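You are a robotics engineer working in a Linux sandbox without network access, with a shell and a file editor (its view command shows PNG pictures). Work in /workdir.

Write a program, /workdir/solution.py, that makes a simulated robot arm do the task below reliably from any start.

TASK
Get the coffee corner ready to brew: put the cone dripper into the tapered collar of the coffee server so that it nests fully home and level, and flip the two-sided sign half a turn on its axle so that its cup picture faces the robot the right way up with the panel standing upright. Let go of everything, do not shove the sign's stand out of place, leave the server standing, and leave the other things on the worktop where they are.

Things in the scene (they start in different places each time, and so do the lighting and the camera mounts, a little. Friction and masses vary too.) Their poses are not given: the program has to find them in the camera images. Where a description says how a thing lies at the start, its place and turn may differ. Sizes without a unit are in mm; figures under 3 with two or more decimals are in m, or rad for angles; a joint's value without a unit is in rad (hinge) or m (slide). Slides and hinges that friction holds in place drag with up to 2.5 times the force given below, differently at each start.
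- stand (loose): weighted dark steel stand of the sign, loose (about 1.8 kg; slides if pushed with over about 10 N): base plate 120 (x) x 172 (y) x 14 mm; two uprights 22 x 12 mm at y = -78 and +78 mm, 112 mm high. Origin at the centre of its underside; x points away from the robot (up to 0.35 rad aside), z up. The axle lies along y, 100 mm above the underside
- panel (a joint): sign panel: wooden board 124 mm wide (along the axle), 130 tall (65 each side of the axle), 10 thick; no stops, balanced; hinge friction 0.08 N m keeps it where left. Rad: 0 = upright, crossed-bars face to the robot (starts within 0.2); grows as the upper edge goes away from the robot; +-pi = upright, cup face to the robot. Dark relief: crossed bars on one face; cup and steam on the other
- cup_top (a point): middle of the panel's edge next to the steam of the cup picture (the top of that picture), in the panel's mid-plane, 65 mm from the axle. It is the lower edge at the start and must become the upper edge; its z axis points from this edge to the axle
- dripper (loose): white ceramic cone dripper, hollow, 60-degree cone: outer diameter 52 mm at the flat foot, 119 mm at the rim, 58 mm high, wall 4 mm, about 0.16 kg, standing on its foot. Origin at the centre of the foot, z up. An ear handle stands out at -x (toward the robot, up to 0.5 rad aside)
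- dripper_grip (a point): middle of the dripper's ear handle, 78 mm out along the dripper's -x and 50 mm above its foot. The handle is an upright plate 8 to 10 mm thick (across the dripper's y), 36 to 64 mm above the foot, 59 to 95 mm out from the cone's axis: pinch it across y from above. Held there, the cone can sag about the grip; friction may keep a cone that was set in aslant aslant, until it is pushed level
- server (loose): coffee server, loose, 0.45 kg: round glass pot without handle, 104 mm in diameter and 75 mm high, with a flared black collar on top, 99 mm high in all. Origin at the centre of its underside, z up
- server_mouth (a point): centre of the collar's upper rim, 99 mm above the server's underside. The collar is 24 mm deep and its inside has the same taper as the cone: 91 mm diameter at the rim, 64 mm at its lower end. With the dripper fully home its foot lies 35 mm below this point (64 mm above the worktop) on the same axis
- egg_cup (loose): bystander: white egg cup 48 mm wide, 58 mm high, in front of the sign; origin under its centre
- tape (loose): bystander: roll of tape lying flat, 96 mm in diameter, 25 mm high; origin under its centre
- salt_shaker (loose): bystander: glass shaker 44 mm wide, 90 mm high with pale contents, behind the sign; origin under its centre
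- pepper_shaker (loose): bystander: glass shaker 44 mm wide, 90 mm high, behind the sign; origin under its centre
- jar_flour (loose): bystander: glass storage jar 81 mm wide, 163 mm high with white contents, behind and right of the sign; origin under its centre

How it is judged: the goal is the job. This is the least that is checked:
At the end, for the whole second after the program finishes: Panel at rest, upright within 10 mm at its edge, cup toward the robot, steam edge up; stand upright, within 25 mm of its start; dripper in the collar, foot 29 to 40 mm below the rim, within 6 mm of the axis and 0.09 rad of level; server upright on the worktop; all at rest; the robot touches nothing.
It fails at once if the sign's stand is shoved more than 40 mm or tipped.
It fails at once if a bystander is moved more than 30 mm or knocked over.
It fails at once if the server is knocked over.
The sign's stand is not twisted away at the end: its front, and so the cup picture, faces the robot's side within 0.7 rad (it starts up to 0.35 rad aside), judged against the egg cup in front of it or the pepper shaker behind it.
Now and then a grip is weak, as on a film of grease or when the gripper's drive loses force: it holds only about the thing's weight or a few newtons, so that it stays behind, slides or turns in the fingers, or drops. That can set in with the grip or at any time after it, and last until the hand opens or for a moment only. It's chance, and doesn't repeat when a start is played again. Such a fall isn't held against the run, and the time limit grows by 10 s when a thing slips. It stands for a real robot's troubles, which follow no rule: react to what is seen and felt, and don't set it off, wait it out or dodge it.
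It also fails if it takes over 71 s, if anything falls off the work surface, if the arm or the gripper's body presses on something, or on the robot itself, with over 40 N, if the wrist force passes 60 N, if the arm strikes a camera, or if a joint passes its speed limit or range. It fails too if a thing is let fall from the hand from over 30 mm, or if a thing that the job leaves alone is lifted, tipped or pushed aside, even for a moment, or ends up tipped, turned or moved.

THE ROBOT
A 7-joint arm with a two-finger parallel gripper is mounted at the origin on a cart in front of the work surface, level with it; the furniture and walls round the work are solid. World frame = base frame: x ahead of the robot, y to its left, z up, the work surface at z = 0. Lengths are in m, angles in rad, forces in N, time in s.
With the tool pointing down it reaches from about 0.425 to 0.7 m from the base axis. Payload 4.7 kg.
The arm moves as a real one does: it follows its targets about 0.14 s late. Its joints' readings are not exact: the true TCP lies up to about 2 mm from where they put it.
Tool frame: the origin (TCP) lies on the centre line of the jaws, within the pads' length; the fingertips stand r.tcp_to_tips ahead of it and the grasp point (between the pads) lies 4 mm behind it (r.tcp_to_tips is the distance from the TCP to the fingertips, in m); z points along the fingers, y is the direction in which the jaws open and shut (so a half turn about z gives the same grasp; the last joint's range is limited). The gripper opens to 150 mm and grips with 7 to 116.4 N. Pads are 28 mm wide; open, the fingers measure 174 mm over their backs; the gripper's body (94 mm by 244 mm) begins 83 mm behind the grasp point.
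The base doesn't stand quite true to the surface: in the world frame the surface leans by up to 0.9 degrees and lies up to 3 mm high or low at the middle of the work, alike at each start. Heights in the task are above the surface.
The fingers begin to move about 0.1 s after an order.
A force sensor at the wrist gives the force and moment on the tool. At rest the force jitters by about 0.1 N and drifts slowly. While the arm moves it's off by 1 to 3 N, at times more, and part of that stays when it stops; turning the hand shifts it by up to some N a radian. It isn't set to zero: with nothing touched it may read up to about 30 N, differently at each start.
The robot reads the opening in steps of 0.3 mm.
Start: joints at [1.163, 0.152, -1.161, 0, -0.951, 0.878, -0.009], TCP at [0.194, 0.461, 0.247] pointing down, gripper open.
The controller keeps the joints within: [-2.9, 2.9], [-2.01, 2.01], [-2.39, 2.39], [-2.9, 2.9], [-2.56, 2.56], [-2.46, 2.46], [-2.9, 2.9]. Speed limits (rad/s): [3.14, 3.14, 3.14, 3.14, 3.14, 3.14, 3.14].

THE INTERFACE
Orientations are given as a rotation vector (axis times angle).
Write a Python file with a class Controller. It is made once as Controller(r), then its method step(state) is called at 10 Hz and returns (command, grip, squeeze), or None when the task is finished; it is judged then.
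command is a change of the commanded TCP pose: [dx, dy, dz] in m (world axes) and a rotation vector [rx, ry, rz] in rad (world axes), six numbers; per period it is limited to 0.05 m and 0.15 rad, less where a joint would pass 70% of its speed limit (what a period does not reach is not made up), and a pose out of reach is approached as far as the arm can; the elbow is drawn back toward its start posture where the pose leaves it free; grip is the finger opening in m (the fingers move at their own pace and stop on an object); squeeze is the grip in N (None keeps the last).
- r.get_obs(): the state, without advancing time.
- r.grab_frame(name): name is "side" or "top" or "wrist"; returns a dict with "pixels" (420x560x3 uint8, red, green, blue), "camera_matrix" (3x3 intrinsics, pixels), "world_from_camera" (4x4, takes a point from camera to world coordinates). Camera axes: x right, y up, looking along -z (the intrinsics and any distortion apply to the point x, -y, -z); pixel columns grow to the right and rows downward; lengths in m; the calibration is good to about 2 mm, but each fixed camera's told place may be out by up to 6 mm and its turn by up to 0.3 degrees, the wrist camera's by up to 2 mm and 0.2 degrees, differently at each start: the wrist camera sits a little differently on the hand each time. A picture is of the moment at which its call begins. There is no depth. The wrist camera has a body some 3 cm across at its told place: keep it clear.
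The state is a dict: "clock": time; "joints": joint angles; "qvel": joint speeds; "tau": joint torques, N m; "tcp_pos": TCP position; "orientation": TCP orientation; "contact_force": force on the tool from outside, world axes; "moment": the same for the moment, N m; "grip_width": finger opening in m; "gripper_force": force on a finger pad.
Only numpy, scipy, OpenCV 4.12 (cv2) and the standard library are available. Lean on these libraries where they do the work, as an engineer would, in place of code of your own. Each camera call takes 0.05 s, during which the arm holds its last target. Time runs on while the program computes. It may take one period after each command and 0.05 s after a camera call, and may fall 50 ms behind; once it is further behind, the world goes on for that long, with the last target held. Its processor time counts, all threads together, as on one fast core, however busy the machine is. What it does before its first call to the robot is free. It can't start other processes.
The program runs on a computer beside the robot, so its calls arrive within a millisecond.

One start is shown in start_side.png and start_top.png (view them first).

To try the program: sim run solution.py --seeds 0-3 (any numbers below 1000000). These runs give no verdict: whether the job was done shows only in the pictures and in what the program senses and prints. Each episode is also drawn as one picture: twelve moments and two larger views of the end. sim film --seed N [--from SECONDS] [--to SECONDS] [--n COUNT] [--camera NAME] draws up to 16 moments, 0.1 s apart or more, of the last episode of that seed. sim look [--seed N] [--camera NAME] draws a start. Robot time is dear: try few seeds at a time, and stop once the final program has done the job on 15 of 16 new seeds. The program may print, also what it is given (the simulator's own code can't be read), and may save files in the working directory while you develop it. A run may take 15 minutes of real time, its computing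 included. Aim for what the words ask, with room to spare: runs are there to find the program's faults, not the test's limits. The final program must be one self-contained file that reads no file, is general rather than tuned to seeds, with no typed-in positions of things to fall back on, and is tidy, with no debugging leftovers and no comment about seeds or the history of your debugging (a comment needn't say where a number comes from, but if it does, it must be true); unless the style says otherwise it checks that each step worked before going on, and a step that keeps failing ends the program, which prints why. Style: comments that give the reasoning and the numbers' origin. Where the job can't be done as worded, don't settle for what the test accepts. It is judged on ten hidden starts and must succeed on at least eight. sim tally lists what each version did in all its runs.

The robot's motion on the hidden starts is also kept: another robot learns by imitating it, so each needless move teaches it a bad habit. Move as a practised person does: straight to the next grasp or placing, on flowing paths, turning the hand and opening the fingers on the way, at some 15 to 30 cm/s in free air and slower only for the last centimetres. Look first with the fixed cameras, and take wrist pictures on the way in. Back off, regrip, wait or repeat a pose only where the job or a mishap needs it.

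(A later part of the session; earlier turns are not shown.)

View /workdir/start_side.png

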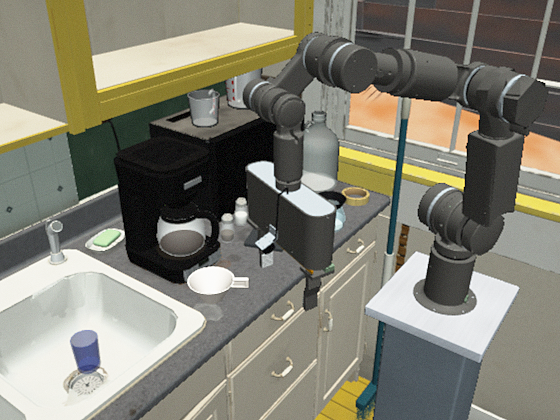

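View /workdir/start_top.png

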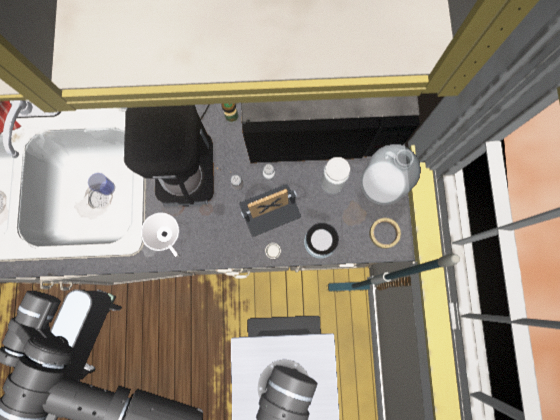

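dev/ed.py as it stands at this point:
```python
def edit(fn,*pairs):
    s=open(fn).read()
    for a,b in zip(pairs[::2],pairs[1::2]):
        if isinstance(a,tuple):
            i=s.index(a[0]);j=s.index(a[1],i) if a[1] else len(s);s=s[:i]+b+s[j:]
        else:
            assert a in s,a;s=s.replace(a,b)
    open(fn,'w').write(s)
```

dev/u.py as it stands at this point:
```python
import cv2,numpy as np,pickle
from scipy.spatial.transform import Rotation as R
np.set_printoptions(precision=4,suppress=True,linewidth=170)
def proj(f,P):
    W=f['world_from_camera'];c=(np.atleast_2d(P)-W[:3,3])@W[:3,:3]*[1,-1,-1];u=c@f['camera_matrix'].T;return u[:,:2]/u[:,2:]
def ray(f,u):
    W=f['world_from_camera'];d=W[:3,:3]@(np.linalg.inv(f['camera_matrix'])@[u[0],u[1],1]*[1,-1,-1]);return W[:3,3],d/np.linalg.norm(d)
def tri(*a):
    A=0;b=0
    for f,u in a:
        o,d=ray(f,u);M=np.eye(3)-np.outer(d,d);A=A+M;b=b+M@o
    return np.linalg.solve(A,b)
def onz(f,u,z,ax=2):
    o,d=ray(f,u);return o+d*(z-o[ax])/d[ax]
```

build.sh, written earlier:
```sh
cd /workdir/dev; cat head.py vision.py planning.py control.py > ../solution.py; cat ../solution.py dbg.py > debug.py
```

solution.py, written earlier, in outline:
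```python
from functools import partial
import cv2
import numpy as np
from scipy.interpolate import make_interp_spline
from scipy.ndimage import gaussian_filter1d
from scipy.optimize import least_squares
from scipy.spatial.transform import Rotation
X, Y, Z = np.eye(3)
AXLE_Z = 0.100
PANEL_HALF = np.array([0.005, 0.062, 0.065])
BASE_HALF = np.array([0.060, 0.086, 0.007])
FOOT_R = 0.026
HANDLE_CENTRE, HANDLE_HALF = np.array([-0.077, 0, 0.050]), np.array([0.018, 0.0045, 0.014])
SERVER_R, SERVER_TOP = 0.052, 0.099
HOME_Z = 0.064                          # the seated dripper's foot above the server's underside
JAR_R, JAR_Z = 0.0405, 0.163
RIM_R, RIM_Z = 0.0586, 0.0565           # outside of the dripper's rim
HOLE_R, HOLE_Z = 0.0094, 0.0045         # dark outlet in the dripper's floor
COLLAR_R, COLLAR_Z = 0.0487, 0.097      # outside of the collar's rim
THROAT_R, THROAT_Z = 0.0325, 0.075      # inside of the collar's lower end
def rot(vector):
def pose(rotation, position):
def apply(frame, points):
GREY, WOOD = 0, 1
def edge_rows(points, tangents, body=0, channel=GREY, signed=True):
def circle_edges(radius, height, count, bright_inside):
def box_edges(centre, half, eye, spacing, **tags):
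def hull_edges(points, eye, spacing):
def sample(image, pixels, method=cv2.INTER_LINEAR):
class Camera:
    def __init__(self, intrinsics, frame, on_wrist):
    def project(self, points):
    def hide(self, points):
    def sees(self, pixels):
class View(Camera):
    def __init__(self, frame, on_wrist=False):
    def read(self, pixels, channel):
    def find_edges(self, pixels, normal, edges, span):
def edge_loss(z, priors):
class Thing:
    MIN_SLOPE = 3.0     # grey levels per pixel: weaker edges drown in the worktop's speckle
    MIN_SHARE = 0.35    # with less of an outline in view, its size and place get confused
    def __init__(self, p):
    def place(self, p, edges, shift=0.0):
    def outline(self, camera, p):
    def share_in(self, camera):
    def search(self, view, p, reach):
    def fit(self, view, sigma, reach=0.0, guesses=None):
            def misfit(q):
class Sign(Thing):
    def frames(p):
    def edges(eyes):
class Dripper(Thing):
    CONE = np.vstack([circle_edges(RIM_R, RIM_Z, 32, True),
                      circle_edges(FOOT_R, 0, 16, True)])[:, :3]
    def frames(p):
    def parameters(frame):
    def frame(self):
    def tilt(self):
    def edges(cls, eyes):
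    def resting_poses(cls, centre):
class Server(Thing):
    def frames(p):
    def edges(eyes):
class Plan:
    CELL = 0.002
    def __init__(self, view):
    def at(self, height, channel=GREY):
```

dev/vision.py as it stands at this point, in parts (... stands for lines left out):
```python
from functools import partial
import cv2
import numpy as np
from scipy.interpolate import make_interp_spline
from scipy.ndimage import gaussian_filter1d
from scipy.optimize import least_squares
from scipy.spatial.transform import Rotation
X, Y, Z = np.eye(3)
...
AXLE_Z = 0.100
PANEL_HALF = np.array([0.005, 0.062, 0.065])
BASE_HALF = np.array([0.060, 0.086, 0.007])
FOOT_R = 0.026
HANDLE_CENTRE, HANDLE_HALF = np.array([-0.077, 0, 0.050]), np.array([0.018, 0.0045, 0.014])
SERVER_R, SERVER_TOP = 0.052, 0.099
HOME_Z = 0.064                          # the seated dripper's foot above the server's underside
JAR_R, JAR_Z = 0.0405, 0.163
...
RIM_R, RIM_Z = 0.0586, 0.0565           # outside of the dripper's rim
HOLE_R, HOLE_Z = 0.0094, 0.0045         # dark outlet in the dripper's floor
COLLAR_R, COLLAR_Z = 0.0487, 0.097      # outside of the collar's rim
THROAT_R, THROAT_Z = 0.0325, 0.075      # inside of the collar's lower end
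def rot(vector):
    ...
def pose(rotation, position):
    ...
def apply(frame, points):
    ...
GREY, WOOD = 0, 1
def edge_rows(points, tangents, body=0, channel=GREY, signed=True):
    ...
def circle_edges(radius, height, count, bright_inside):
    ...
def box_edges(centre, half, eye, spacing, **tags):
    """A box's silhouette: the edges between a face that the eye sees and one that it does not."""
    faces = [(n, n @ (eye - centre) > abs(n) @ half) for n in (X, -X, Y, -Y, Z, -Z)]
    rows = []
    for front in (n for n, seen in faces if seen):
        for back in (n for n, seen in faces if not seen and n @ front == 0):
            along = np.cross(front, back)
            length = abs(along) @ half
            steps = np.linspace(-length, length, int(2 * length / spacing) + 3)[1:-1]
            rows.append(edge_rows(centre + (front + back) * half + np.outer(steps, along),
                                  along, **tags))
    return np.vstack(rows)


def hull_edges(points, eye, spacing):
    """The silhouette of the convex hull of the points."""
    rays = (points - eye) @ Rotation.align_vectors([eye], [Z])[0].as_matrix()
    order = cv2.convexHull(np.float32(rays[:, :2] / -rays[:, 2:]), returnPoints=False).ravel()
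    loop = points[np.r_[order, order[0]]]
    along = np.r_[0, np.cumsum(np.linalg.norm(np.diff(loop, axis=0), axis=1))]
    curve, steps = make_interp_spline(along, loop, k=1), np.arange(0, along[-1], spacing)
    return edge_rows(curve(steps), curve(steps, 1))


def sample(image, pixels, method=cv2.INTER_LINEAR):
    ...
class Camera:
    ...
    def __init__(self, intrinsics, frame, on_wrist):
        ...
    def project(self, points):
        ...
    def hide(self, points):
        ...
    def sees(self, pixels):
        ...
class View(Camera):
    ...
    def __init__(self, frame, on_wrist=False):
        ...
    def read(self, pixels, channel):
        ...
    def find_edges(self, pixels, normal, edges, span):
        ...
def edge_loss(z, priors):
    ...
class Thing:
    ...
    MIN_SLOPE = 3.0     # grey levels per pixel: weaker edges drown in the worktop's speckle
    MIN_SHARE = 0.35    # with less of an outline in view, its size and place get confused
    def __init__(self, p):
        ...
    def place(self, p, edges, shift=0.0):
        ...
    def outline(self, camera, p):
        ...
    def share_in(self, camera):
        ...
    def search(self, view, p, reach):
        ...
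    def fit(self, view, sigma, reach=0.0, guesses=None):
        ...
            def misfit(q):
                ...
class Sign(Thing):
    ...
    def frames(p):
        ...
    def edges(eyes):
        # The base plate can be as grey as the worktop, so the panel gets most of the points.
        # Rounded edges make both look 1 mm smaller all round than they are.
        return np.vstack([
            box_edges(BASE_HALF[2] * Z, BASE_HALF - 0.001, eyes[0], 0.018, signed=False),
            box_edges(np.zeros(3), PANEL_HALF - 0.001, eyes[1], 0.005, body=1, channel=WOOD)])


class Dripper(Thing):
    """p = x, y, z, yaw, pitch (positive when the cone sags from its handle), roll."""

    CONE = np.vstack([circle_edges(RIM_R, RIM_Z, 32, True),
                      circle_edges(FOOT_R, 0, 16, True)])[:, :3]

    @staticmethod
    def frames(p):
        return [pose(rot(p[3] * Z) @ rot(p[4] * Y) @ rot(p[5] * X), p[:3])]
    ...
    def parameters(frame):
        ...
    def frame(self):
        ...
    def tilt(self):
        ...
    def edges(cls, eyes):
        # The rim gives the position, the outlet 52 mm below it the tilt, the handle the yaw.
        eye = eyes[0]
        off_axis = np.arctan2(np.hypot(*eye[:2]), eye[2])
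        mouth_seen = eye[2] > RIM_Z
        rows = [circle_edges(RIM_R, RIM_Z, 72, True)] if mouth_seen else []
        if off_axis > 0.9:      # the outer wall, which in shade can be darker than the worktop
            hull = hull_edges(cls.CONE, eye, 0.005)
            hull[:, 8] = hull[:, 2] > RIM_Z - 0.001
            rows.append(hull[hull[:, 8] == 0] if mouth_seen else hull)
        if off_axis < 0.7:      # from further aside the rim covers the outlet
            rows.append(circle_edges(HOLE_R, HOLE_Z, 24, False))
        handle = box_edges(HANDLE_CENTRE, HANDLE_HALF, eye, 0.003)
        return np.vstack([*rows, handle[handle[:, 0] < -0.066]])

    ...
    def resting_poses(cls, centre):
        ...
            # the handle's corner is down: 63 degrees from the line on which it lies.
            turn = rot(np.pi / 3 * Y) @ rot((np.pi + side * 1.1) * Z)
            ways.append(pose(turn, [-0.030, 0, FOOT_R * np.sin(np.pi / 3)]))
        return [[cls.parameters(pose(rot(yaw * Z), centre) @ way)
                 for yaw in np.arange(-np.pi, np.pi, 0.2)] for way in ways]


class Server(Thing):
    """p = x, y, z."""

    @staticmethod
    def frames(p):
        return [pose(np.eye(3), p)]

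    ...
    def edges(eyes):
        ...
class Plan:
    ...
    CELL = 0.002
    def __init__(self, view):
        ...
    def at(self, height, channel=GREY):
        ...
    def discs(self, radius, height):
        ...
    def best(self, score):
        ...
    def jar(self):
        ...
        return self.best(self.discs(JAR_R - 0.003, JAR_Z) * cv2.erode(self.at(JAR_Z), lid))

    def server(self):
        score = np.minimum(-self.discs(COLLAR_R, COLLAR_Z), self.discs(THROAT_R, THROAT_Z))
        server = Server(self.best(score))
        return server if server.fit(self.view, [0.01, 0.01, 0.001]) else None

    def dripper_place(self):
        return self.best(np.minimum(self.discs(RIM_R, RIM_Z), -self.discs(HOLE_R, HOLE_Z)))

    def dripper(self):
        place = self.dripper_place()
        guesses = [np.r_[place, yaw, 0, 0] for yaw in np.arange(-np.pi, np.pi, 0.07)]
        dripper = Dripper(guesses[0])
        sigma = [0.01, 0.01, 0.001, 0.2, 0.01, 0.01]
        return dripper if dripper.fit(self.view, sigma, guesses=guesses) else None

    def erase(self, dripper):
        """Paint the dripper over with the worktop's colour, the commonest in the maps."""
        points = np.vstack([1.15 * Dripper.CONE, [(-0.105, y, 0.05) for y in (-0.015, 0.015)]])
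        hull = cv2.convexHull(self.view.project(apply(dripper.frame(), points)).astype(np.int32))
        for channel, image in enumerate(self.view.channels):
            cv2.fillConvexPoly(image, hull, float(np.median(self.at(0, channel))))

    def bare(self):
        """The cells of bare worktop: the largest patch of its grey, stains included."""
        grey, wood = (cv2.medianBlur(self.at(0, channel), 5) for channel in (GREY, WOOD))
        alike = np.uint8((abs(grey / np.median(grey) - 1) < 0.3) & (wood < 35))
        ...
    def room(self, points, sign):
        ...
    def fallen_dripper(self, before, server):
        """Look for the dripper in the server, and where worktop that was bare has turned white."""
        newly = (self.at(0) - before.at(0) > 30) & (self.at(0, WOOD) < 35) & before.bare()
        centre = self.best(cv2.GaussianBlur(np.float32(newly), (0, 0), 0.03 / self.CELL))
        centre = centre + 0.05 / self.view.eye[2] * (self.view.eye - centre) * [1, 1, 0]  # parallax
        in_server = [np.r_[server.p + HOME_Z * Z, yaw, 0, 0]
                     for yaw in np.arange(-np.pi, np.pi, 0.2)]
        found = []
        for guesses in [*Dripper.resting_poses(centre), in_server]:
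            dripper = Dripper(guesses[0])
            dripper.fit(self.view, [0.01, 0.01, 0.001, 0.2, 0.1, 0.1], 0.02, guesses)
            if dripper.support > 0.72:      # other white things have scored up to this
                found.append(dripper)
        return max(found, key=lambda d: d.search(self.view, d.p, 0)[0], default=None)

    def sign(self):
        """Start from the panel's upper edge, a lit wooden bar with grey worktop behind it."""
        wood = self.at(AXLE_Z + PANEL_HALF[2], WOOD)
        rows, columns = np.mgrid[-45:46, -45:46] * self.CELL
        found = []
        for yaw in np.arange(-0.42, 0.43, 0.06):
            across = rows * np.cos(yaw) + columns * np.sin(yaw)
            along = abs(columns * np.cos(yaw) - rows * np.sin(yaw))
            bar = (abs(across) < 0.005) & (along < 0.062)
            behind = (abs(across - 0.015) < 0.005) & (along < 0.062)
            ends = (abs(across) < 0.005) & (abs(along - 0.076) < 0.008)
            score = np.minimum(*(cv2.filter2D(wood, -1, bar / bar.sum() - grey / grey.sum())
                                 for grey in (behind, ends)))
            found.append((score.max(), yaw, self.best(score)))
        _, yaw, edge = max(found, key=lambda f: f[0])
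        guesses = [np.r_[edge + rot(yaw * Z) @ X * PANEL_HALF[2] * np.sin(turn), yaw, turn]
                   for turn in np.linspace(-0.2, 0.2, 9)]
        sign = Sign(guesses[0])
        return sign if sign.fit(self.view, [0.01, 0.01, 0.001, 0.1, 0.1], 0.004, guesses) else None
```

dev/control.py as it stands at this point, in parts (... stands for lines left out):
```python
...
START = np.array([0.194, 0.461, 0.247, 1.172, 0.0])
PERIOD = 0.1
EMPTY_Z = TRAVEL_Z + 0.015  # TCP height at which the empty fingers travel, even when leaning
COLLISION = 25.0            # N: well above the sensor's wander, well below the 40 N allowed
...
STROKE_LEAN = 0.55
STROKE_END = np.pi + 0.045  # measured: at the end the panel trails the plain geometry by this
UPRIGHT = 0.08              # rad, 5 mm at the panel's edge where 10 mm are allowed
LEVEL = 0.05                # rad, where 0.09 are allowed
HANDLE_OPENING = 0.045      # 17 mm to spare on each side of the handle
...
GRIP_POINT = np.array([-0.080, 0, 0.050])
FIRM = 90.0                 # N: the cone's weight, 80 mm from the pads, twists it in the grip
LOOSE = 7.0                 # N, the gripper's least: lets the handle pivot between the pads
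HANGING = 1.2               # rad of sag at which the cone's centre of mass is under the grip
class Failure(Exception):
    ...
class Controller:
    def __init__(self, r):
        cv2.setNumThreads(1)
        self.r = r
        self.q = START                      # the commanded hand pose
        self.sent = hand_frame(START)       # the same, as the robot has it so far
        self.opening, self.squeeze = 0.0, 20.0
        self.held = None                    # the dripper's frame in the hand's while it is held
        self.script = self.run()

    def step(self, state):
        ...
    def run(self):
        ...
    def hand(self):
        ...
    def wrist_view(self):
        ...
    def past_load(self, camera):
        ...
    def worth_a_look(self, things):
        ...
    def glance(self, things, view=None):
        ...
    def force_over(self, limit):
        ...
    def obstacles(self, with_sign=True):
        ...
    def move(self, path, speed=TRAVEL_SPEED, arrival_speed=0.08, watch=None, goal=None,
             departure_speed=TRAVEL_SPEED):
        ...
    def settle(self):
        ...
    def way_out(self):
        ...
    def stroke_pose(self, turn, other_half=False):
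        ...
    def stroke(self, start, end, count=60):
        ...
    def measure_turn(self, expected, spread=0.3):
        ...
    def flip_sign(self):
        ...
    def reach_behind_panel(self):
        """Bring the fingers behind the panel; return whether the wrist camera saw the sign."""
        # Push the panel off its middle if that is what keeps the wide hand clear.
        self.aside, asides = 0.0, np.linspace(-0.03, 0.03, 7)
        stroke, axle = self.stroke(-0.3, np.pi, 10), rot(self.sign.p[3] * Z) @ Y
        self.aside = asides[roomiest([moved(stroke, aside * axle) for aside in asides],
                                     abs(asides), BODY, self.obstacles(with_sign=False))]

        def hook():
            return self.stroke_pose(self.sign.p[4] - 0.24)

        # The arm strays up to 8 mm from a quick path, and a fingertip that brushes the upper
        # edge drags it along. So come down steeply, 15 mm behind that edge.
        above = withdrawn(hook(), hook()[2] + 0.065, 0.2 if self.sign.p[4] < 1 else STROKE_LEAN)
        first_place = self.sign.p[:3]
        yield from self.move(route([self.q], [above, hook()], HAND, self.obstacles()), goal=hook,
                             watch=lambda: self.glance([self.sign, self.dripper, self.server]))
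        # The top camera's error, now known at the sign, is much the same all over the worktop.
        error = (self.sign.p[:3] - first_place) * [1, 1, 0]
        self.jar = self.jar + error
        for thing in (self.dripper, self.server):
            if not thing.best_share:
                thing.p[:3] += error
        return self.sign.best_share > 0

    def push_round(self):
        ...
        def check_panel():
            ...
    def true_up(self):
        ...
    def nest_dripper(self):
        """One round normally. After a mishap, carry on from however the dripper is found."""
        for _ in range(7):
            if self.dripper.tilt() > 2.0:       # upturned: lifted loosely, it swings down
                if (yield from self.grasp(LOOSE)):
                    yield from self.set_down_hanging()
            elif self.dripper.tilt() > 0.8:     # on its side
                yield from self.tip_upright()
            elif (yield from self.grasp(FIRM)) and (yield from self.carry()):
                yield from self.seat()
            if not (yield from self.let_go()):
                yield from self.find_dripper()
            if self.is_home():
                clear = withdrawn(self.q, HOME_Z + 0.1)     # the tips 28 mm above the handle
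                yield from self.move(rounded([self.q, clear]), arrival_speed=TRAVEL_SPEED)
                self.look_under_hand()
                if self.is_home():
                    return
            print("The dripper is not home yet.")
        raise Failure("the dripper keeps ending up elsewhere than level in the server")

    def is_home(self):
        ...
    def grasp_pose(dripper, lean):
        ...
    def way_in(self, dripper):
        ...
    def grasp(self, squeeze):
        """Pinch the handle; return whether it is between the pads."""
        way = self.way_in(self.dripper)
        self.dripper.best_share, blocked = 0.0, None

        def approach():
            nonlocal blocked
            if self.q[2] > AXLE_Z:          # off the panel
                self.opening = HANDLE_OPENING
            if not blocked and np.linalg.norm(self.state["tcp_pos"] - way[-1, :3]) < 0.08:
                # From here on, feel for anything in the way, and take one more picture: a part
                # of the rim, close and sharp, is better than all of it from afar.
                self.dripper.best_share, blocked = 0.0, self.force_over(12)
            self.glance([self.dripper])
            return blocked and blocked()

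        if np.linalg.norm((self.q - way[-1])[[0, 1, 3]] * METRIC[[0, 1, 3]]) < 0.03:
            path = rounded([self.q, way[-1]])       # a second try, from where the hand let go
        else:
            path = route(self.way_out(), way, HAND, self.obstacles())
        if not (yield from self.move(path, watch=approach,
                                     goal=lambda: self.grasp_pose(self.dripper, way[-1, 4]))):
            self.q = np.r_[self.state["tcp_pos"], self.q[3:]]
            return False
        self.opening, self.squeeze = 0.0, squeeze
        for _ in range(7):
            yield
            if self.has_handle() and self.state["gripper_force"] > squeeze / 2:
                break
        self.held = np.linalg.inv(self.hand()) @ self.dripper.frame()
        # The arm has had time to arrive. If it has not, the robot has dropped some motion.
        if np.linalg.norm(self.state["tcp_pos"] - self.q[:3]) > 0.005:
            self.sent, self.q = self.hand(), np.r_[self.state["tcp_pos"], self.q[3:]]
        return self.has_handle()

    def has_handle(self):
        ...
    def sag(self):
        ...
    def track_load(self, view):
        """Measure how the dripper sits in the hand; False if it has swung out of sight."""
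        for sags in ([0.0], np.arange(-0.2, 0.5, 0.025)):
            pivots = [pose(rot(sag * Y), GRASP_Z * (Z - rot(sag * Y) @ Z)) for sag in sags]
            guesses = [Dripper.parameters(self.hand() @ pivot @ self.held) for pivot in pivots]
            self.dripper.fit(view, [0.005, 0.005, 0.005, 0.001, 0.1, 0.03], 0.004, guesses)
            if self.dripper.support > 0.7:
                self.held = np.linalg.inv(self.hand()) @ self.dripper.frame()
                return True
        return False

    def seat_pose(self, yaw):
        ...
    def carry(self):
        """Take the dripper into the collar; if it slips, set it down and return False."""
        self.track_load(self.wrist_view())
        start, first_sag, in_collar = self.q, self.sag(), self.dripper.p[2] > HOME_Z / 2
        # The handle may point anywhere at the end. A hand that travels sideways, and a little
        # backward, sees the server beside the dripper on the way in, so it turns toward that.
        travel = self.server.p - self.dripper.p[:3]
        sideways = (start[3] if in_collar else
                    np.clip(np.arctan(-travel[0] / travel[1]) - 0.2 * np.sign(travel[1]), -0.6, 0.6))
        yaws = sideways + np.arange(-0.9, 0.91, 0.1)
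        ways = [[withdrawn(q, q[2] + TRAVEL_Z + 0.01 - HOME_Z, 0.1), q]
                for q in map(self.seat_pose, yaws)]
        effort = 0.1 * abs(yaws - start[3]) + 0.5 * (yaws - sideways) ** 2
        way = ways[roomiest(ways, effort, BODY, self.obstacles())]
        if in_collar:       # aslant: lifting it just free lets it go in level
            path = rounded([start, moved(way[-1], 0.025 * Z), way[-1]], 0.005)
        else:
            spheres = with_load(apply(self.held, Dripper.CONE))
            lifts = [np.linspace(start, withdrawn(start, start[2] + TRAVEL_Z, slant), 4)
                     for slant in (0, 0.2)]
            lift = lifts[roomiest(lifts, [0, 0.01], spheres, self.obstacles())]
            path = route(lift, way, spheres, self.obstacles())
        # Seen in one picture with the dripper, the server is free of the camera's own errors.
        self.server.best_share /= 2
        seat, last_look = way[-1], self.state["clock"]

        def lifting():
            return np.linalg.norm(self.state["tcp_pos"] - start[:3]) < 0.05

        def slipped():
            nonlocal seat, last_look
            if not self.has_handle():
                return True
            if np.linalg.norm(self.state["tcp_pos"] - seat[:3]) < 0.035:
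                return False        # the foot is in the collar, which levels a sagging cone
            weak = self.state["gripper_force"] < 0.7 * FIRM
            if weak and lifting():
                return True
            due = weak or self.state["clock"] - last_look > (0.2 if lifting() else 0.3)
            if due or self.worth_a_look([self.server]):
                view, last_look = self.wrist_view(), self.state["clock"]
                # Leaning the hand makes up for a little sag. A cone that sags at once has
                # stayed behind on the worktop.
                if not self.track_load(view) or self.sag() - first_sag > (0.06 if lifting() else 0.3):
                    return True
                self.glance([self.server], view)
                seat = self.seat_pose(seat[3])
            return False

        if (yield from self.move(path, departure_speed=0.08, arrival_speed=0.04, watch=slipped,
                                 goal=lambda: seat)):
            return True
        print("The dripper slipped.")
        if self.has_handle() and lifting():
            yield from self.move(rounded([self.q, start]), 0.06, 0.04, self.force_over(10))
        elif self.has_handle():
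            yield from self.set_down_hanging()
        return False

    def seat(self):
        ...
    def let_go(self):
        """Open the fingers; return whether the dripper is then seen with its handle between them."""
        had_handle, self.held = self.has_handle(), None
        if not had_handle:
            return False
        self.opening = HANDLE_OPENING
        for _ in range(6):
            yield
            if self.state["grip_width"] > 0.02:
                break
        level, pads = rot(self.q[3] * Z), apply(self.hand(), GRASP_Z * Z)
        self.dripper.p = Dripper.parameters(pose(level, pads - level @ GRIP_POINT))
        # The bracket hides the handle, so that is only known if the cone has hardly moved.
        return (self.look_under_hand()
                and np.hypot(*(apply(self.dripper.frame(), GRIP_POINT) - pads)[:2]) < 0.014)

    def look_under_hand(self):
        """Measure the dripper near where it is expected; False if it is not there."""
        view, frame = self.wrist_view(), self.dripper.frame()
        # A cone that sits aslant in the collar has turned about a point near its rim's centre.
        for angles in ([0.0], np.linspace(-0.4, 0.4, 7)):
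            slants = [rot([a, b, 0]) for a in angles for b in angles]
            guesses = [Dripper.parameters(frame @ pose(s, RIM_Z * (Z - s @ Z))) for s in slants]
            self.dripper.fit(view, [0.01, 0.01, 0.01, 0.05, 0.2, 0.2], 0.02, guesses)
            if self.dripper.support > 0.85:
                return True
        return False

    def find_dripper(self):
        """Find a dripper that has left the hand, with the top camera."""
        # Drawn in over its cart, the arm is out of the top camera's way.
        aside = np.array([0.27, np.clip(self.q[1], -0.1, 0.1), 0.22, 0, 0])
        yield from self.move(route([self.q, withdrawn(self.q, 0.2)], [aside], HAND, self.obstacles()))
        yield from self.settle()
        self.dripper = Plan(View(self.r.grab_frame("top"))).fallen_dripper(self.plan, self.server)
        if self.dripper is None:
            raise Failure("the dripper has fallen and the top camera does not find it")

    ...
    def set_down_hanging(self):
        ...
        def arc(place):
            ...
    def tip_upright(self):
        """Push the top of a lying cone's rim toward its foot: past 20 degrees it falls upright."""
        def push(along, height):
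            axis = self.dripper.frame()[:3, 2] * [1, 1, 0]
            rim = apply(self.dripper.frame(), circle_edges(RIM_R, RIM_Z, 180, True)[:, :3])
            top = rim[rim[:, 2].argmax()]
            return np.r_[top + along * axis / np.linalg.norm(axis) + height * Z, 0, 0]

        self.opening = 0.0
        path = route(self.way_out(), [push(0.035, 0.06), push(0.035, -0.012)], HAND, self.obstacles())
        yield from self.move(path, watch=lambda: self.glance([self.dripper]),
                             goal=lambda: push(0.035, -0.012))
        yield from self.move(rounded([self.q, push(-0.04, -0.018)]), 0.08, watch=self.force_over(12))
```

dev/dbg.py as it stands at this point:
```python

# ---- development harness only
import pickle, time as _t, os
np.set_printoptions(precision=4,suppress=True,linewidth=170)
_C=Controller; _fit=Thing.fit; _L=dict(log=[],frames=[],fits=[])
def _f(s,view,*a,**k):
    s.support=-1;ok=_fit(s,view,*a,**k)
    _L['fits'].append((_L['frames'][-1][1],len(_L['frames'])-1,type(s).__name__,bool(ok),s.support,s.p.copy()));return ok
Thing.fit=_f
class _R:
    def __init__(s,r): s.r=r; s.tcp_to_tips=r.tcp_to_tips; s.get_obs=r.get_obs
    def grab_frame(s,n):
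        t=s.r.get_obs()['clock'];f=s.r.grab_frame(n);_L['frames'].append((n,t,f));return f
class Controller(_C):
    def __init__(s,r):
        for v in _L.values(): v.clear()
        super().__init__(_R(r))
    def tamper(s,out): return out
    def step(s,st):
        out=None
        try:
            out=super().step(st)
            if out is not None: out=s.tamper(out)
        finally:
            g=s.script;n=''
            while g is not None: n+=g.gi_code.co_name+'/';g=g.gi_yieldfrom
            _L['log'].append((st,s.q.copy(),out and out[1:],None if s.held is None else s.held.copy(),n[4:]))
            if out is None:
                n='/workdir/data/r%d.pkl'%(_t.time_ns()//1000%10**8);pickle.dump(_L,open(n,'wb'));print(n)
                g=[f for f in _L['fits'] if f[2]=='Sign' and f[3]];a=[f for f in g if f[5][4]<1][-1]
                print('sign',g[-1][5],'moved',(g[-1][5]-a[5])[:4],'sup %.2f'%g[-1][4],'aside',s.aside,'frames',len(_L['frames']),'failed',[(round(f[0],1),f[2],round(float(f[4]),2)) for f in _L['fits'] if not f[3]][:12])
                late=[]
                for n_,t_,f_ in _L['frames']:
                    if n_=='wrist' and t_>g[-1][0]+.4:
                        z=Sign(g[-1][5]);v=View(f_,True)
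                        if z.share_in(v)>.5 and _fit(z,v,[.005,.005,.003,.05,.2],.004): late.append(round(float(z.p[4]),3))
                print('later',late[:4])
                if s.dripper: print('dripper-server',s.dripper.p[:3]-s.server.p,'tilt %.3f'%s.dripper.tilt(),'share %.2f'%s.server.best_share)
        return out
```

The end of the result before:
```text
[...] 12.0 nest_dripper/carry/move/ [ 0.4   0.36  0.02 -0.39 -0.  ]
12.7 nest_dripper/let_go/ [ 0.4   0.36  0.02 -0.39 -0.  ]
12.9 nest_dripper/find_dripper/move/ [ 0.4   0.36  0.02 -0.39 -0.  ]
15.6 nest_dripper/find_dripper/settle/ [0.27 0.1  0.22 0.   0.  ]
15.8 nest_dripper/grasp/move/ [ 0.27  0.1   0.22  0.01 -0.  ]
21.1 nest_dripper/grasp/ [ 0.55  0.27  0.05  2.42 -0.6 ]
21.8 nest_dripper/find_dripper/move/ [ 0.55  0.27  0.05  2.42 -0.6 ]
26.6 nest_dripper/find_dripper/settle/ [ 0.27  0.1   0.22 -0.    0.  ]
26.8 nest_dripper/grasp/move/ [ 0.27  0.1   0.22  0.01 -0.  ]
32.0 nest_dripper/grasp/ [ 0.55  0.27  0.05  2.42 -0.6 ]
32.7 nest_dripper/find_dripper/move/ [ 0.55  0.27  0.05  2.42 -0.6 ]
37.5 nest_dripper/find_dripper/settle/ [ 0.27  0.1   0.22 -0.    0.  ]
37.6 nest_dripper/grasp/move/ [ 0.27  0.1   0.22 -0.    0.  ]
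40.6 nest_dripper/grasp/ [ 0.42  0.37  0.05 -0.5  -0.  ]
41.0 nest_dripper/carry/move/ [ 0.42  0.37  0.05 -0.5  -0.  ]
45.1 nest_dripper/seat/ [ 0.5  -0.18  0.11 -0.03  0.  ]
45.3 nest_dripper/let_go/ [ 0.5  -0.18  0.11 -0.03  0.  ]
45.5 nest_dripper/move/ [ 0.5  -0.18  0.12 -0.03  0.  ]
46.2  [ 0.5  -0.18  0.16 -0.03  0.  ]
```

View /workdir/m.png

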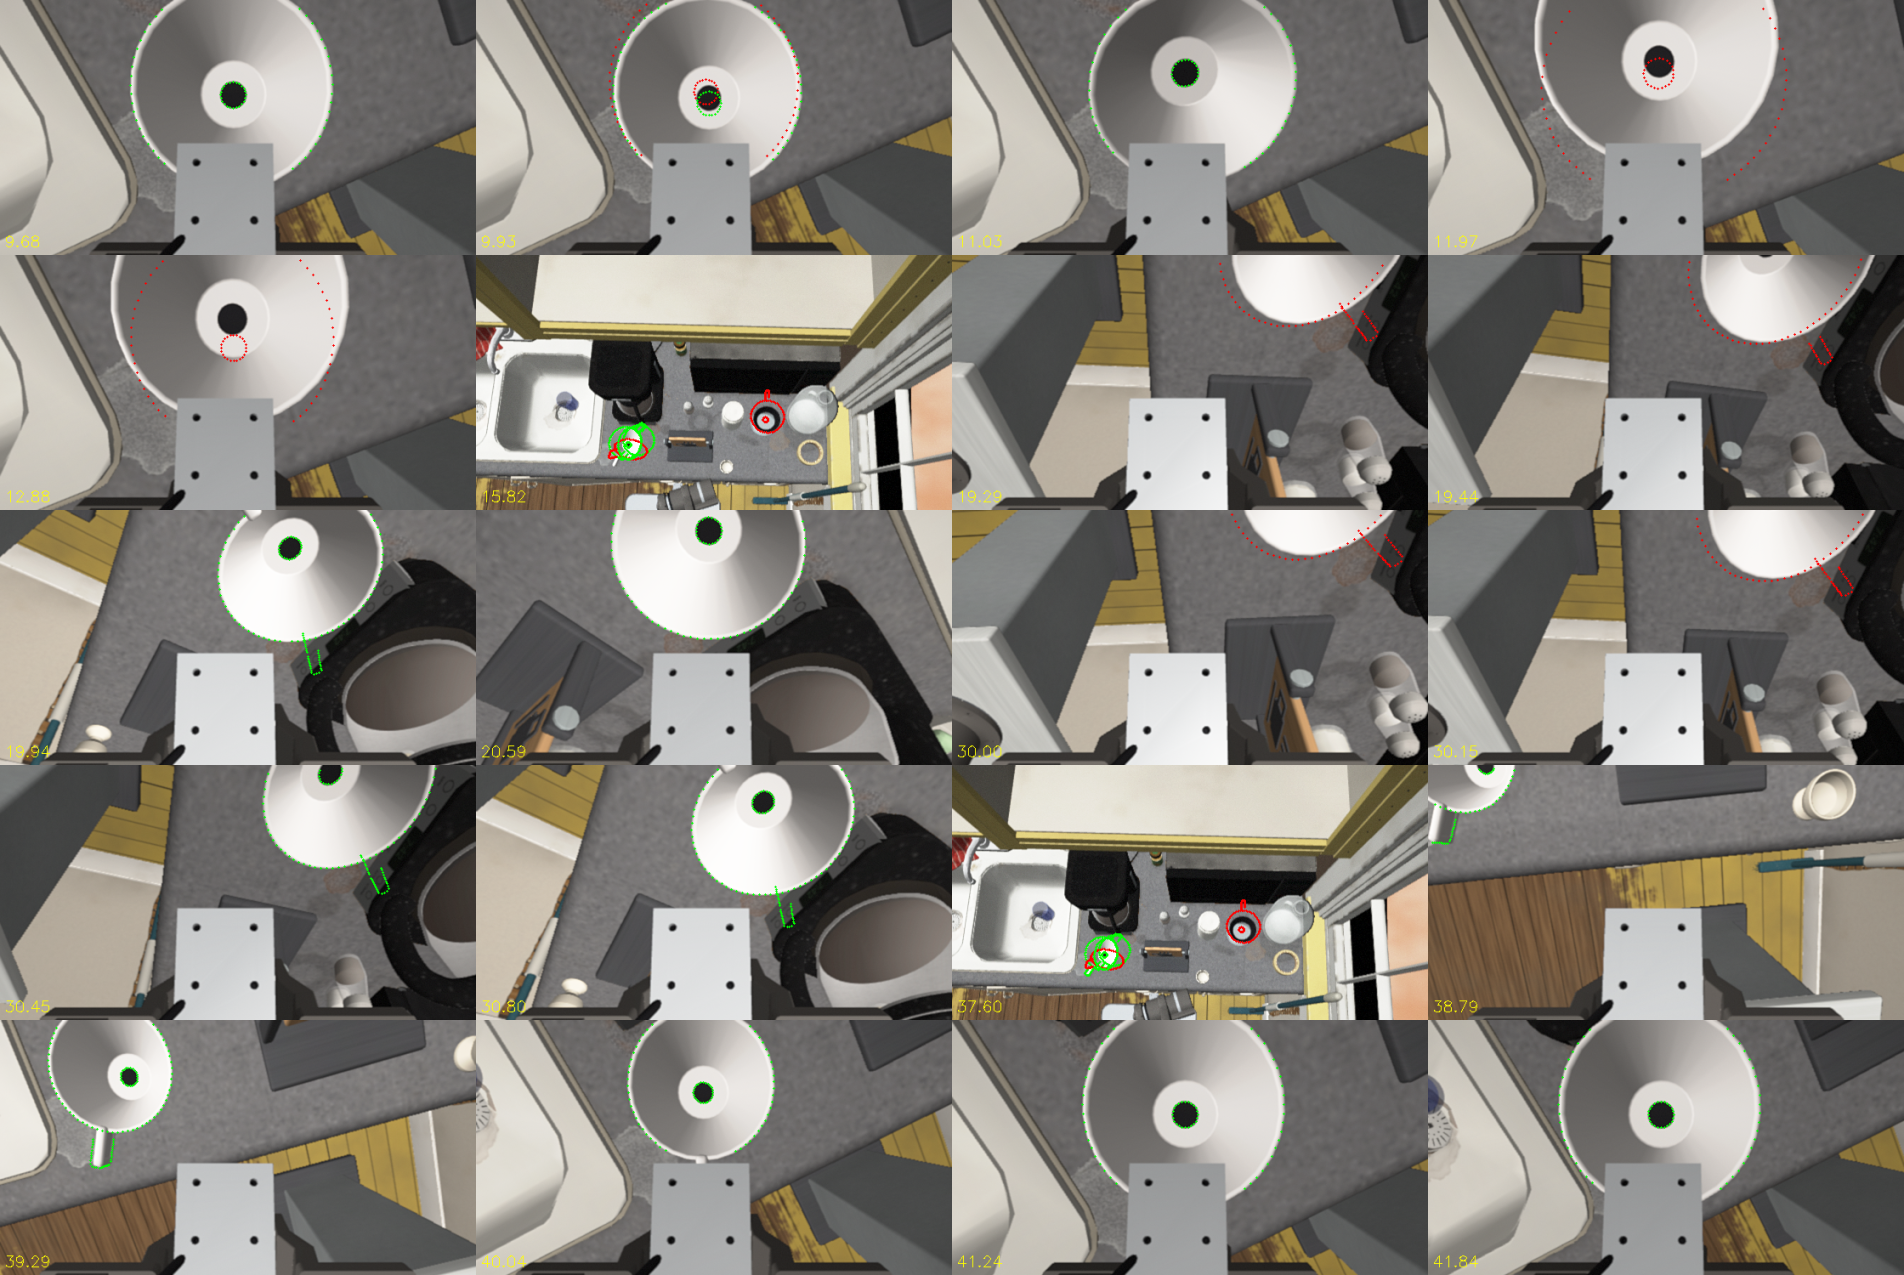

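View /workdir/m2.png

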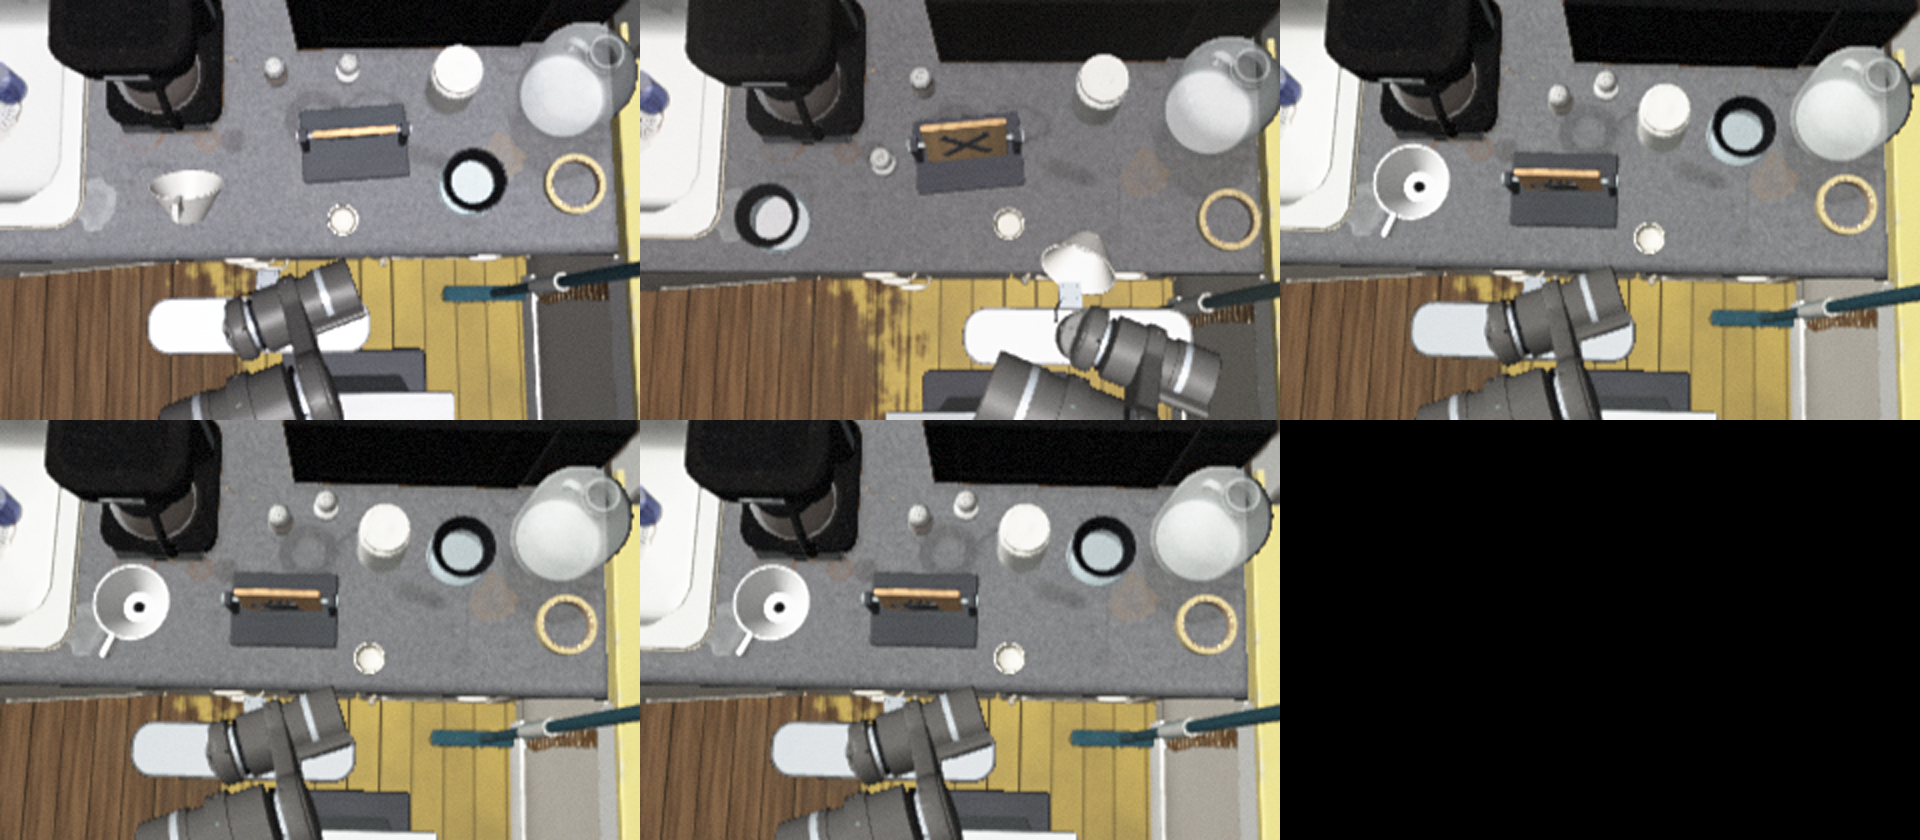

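```bash
cd /workdir/dev; python3 - <<'E'
from ed import edit
edit('vision.py',
'''class Dripper(Thing):
    """p = x, y, z, yaw, pitch (positive when the cone sags from its handle), roll."""
''','''class Cone(Thing):
    """The dripper less its handle. p = x, y, z, yaw, pitch (positive when it sags), roll."""
''',
"        # The rim gives the position, the outlet 52 mm below it the tilt, the handle the yaw.\n","        # The rim gives the position, the outlet 52 mm below it the tilt.\n",
("        handle = box_edges(HANDLE","class Server"),
'''        return np.vstack(rows)


class Dripper(Cone):
    """The cone with its handle, which gives the yaw."""

    @classmethod
    def edges(cls, eyes):
        handle = box_edges(HANDLE_CENTRE, HANDLE_HALF, eyes[0], 0.003)
        return np.vstack([super().edges(eyes), handle[handle[:, 0] < -0.066]])


''',
("    def dripper_place","    def erase"),
'''    def dripper(self):
        place = self.best(np.minimum(self.discs(RIM_R, RIM_Z), -self.discs(HOLE_R, HOLE_Z)))
        return self.with_handle(pose(np.eye(3), place), 1.4)    # it starts on the robot's side

    def with_handle(self, cone, spread):
        """The dripper whose cone has this frame, turned by up to spread about its axis."""
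        guesses = [Dripper.parameters(cone @ pose(rot(spin * Z), 0))
                   for spin in np.arange(-spread, spread, 0.05)]
        dripper = Dripper(guesses[0])
        sigma = [0.01, 0.01, 0.001, 0.2, 0.01, 0.01]
        return dripper if dripper.fit(self.view, sigma, guesses=guesses) else None

''',
("        in_server = [","    def sign(self)"),
'''        # On its side, the cone's axis is 60 degrees from upright.
        lying = pose(rot(np.pi / 3 * Y), [-0.030, 0, FOOT_R * np.sin(np.pi / 3)])
        ways = ([pose(np.eye(3), server.p + HOME_Z * Z)], [pose(np.eye(3), centre)],
                [pose(rot(np.pi * Y), centre + 0.060 * Z)],
                [pose(rot(yaw * Z), centre) @ lying for yaw in np.arange(-np.pi, np.pi, 0.15)])
        found = []
        for frames in ways:
            guesses = [Cone.parameters(frame) for frame in frames]
            cone = Cone(guesses[0])
            cone.fit(self.view, [0.01, 0.01, 0.001, 0.2, 0.1, 0.1], 0.036, guesses)
            if cone.support > 0.8:      # a cone lying some other way fits to about 0.7
                found.append((cone.search(self.view, cone.p, 0)[0], cone.frame()))
        return self.with_handle(max(found, key=lambda f: f[0])[1], np.pi) if found else None

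''')
edit('control.py',
("            if self.dripper.tilt() > 2.0","            if self.is_home():\n                clear"),
'''            upturned = self.dripper.tilt() > 2.0
            if not upturned and self.dripper.tilt() > 0.8:
                yield from self.tip_upright()
            elif (yield from self.grasp(LOOSE if upturned else FIRM)):
                if upturned:        # lifted loosely, it swings down
                    yield from self.set_down_hanging()
                elif (yield from self.carry()):
                    yield from self.seat()
            if self.held is None or not (yield from self.let_go()):
                yield from self.find_dripper()
''',
'''        self.held = np.linalg.inv(self.hand()) @ self.dripper.frame()
        # The arm''','''        if self.has_handle():
            self.held = np.linalg.inv(self.hand()) @ self.dripper.frame()
        # The arm''',
("        if self.has_handle() and lifting():","        elif self.has_handle()"),
'''        if lifting():
            # Going all the way back would press on a handle that has slid down in the fingers;
            # from 12 mm up the cone merely settles on its foot.
            low = moved(start, 0.012 * Z)
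            if self.has_handle() and self.q[2] > low[2]:
                yield from self.move(rounded([self.q, low]), 0.08, watch=self.force_over(10))
''',
("        had_handle, self.held","        for _ in range(6)"),"        self.opening, self.held = HANDLE_OPENING, None\n",
("        self.dripper.p = Dripper.parameters(pose(level, pads","    def look_under_hand"),
'''        foot = pads - level @ GRIP_POINT
        in_collar = np.hypot(*(foot - self.server.p)[:2]) < SERVER_R
        foot[2] = self.server.p[2] + HOME_Z * in_collar
        for _ in range(5):      # a cone that was not set down level rocks for a moment
            self.dripper.p = Dripper.parameters(pose(level, foot))
            seen = self.look_under_hand()
            if not seen or self.dripper.tilt() < LEVEL:
                break
            yield
        # The bracket hides the handle, so that is only known if the cone has hardly moved.
        handle = self.dripper.p[:3] + self.dripper.frame()[:3, :3] @ GRIP_POINT
        along, across, _ = (handle - pads) @ level
        return (seen and (in_collar or self.dripper.tilt() < 2 * LEVEL)
                and abs(along) < 0.022 and abs(across) < 0.008)

'''.replace("self.dripper.p[:3] + self.dripper.frame()[:3, :3] @ GRIP_POINT","apply(self.dripper.frame(), GRIP_POINT)"),
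'''        self.opening = 0.0
        path = route(self.way_out(), [push''','''        if self.plan.room(push(-0.034, 0)[None, None, :3], self.sign) < FOOT_R + 0.005:
            raise Failure("the fallen dripper has no bare worktop to be tipped onto")
        self.opening = 0.0
        path = route(self.way_out(), [push''',
'''            raise Failure("the dripper has fallen and the top camera does not find it")
''','''            raise Failure("the dripper has fallen and is not to be seen on the worktop")
        self.dripper.p[:3] += self.top_error
''',
("        error = (self.sign.p[:3]","        for thing in (self.dripper, self.server)"),
'''        error = (self.sign.p[:3] - first_place) * [1, 1, 0]
        self.jar, self.top_error = self.jar + error, self.top_error + error
''',
"        self.script = self.run()","        self.top_error = np.zeros(3)        # what to add to places that the top camera gives\n        self.aside = 0.0                    # how far left of its middle the panel is pushed\n        self.script = self.run()",
"        self.aside, asides = 0.0, np.linspace(-0.03, 0.03, 7)\n","        asides = np.linspace(-0.03, 0.03, 7)\n","moved(stroke, aside * axle)","moved(stroke, (a - self.aside) * axle)","for aside in asides]","for a in asides]")
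for f in('side','grease'):
    s=open(f+'.py').read();open(f+'.tail','w').write(s[len(open('debug.py').read()):] if f=='side' else s[s.index("    n=0; over"):])
edit('dbg.py',"super().__init__(_R(r))","_C.__init__(s,_R(r))")
E
echo 'for f in side grease; do cat debug.py $f.tail > $f.py; done; python3 -m py_compile side.py grease.py' >> build.sh; sh build.sh; python3 ttop.py | grep -c None; python3 - <<'E'
import sys;sys.path.insert(0,'..')
from u import *
import solution as S
f0=S.Thing.fit
def g(s,*a,**k):
    r=f0(s,*a,**k)
    if type(s)==S.Cone:print('%.2f/%.2f'%(s.support,s.search(a[0],s.p,0)[0]),end=' ')
    return r
S.Thing.fit=g
for f in('r68313892','r71285597','r7609038','r77418776','r1933213','r45057144','r14911802'):
    T=[x for n,t,x in pickle.load(open(f'../data/{f}.pkl','rb'))['frames'] if n=='top'];P=S.Plan(S.View(T[0]));P.erase(P.dripper())
    d=S.Plan(S.View(T[1])).fallen_dripper(P,P.server());print(f,d and (d.p,d.tilt(),d.support))
E
cd ..; sim run dev/side.py --seeds 3,1; sim run dev/grease.py --seeds 110
```

```text
0
0.55/0.36 0.51/-0.08 0.58/0.40 0.70/0.69 r68313892 None
0.55/0.43 0.43/0.12 0.74/0.51 0.85/0.76 r71285597 (array([ 0.4119, -0.1481,  0.0225,  1.2887,  0.2399, -1.0386]), np.float64(1.05537447913777), np.float64(0.7943262411347518))
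0.51/-0.06 0.98/0.92 0.45/0.13 0.60/0.71 r7609038 (array([ 0.4825,  0.3259,  0.    , -0.4599, -0.0027,  0.0156]), np.float64(0.015801034756631544), np.float64(0.9069767441860465))
0.45/0.20 0.42/0.09 0.41/-0.02 0.44/0.17 r77418776 None
0.46/0.13 0.45/0.26 0.49/0.32 0.71/0.64 r1933213 None
0.48/-0.13 0.40/-0.10 0.31/-0.02 0.61/0.55 r45057144 None
0.46/-0.06 0.99/0.97 0.45/0.18 0.68/0.72 r14911802 (array([ 0.4846, -0.1618,  0.    ,  0.2773, -0.0047, -0.0112]), np.float64(0.012099856594983712), np.float64(0.9844961240310077))
seed 3: ran (11.15 s, 0.75 s of it while the program computed)
  peaks (forces smoothed over 0.04 s; joint_speed as a share of its limit): {'wrist_N': 4.59, 'joint_speed': 0.36}
  printed:
    Stopped: the dripper has fallen and is not to be seen on the worktop.
    /workdir/data/r46875263.pkl
    sign [ 0.5481 -0.0132  0.      0.0538  0.1514] moved [0. 0. 0. 0.] sup 0.99 aside 0 frames 6 failed [(9.3, 'Cone', 0.44), (9.3, 'Cone', 0.45), (9.3, 'Cone', 0.43), (9.3, 'Cone', 0.49)]
    later []
seed 1: ran (27.34 s, 1.84 s of it while the program computed)
  peaks (forces smoothed over 0.04 s; joint_speed as a share of its limit): {'wrist_N': 8.48, 'joint_speed': 0.49}
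  printed:
    found [ 0.4891 -0.1602  0.0225  0.3083  1.0276  0.0888] 0.8194444444444444
    The dripper is not home yet.
    The dripper slipped.
    The dripper is not home yet.
    Done: the sign is flipped and the dripper sits level in the server.
    /workdir/data/r93707487.pkl
    sign [0.5377 0.0689 0.     0.3068 0.0945] moved [0. 0. 0. 0.] sup 0.76 aside 0 frames 28 failed [(10.8, 'Cone', 0.54), (10.8, 'Cone', 0.33), (10.8, 'Cone', 0.53), (16.8, 'Cone', 0.49), (16.8, 'Cone', 0.49)]
    later [0.07]
    dripper-server [0.0016 0.0002 0.063 ] tilt 0.011 share 1.00
seed 1 drawn, picture: /workdir/pics/film_42_1.png
seed 3 drawn, picture: /workdir/pics/film_42_3.png
2 run
seed 110: ran (23.79 s, 1.09 s of it while the program computed)
  peaks (forces smoothed over 0.04 s; joint_speed as a share of its limit): {'wrist_N': 8.63, 'joint_speed': 0.4}
  printed:
    The dripper slipped.
    The dripper is not home yet.
    Done: the sign is flipped and the dripper sits level in the server.
    /workdir/data/r78333674.pkl
    sign [ 0.4899  0.0922 -0.0026  0.0051  3.1042] moved [-0.0005 -0.0002 -0.0025  0.0052] sup 0.80 aside 0.0 frames 40 failed [(9.8, 'Dripper', 0.54), (14.0, 'Cone', 0.52), (14.0, 'Cone', 0.5)]
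    later [3.126, 3.123, 3.123, 3.146]
    dripper-server [ 0.0007 -0.      0.0666] tilt 0.013 share 0.89
seed 110 drawn, picture: /workdir/pics/film_43_110.png
1 run
```

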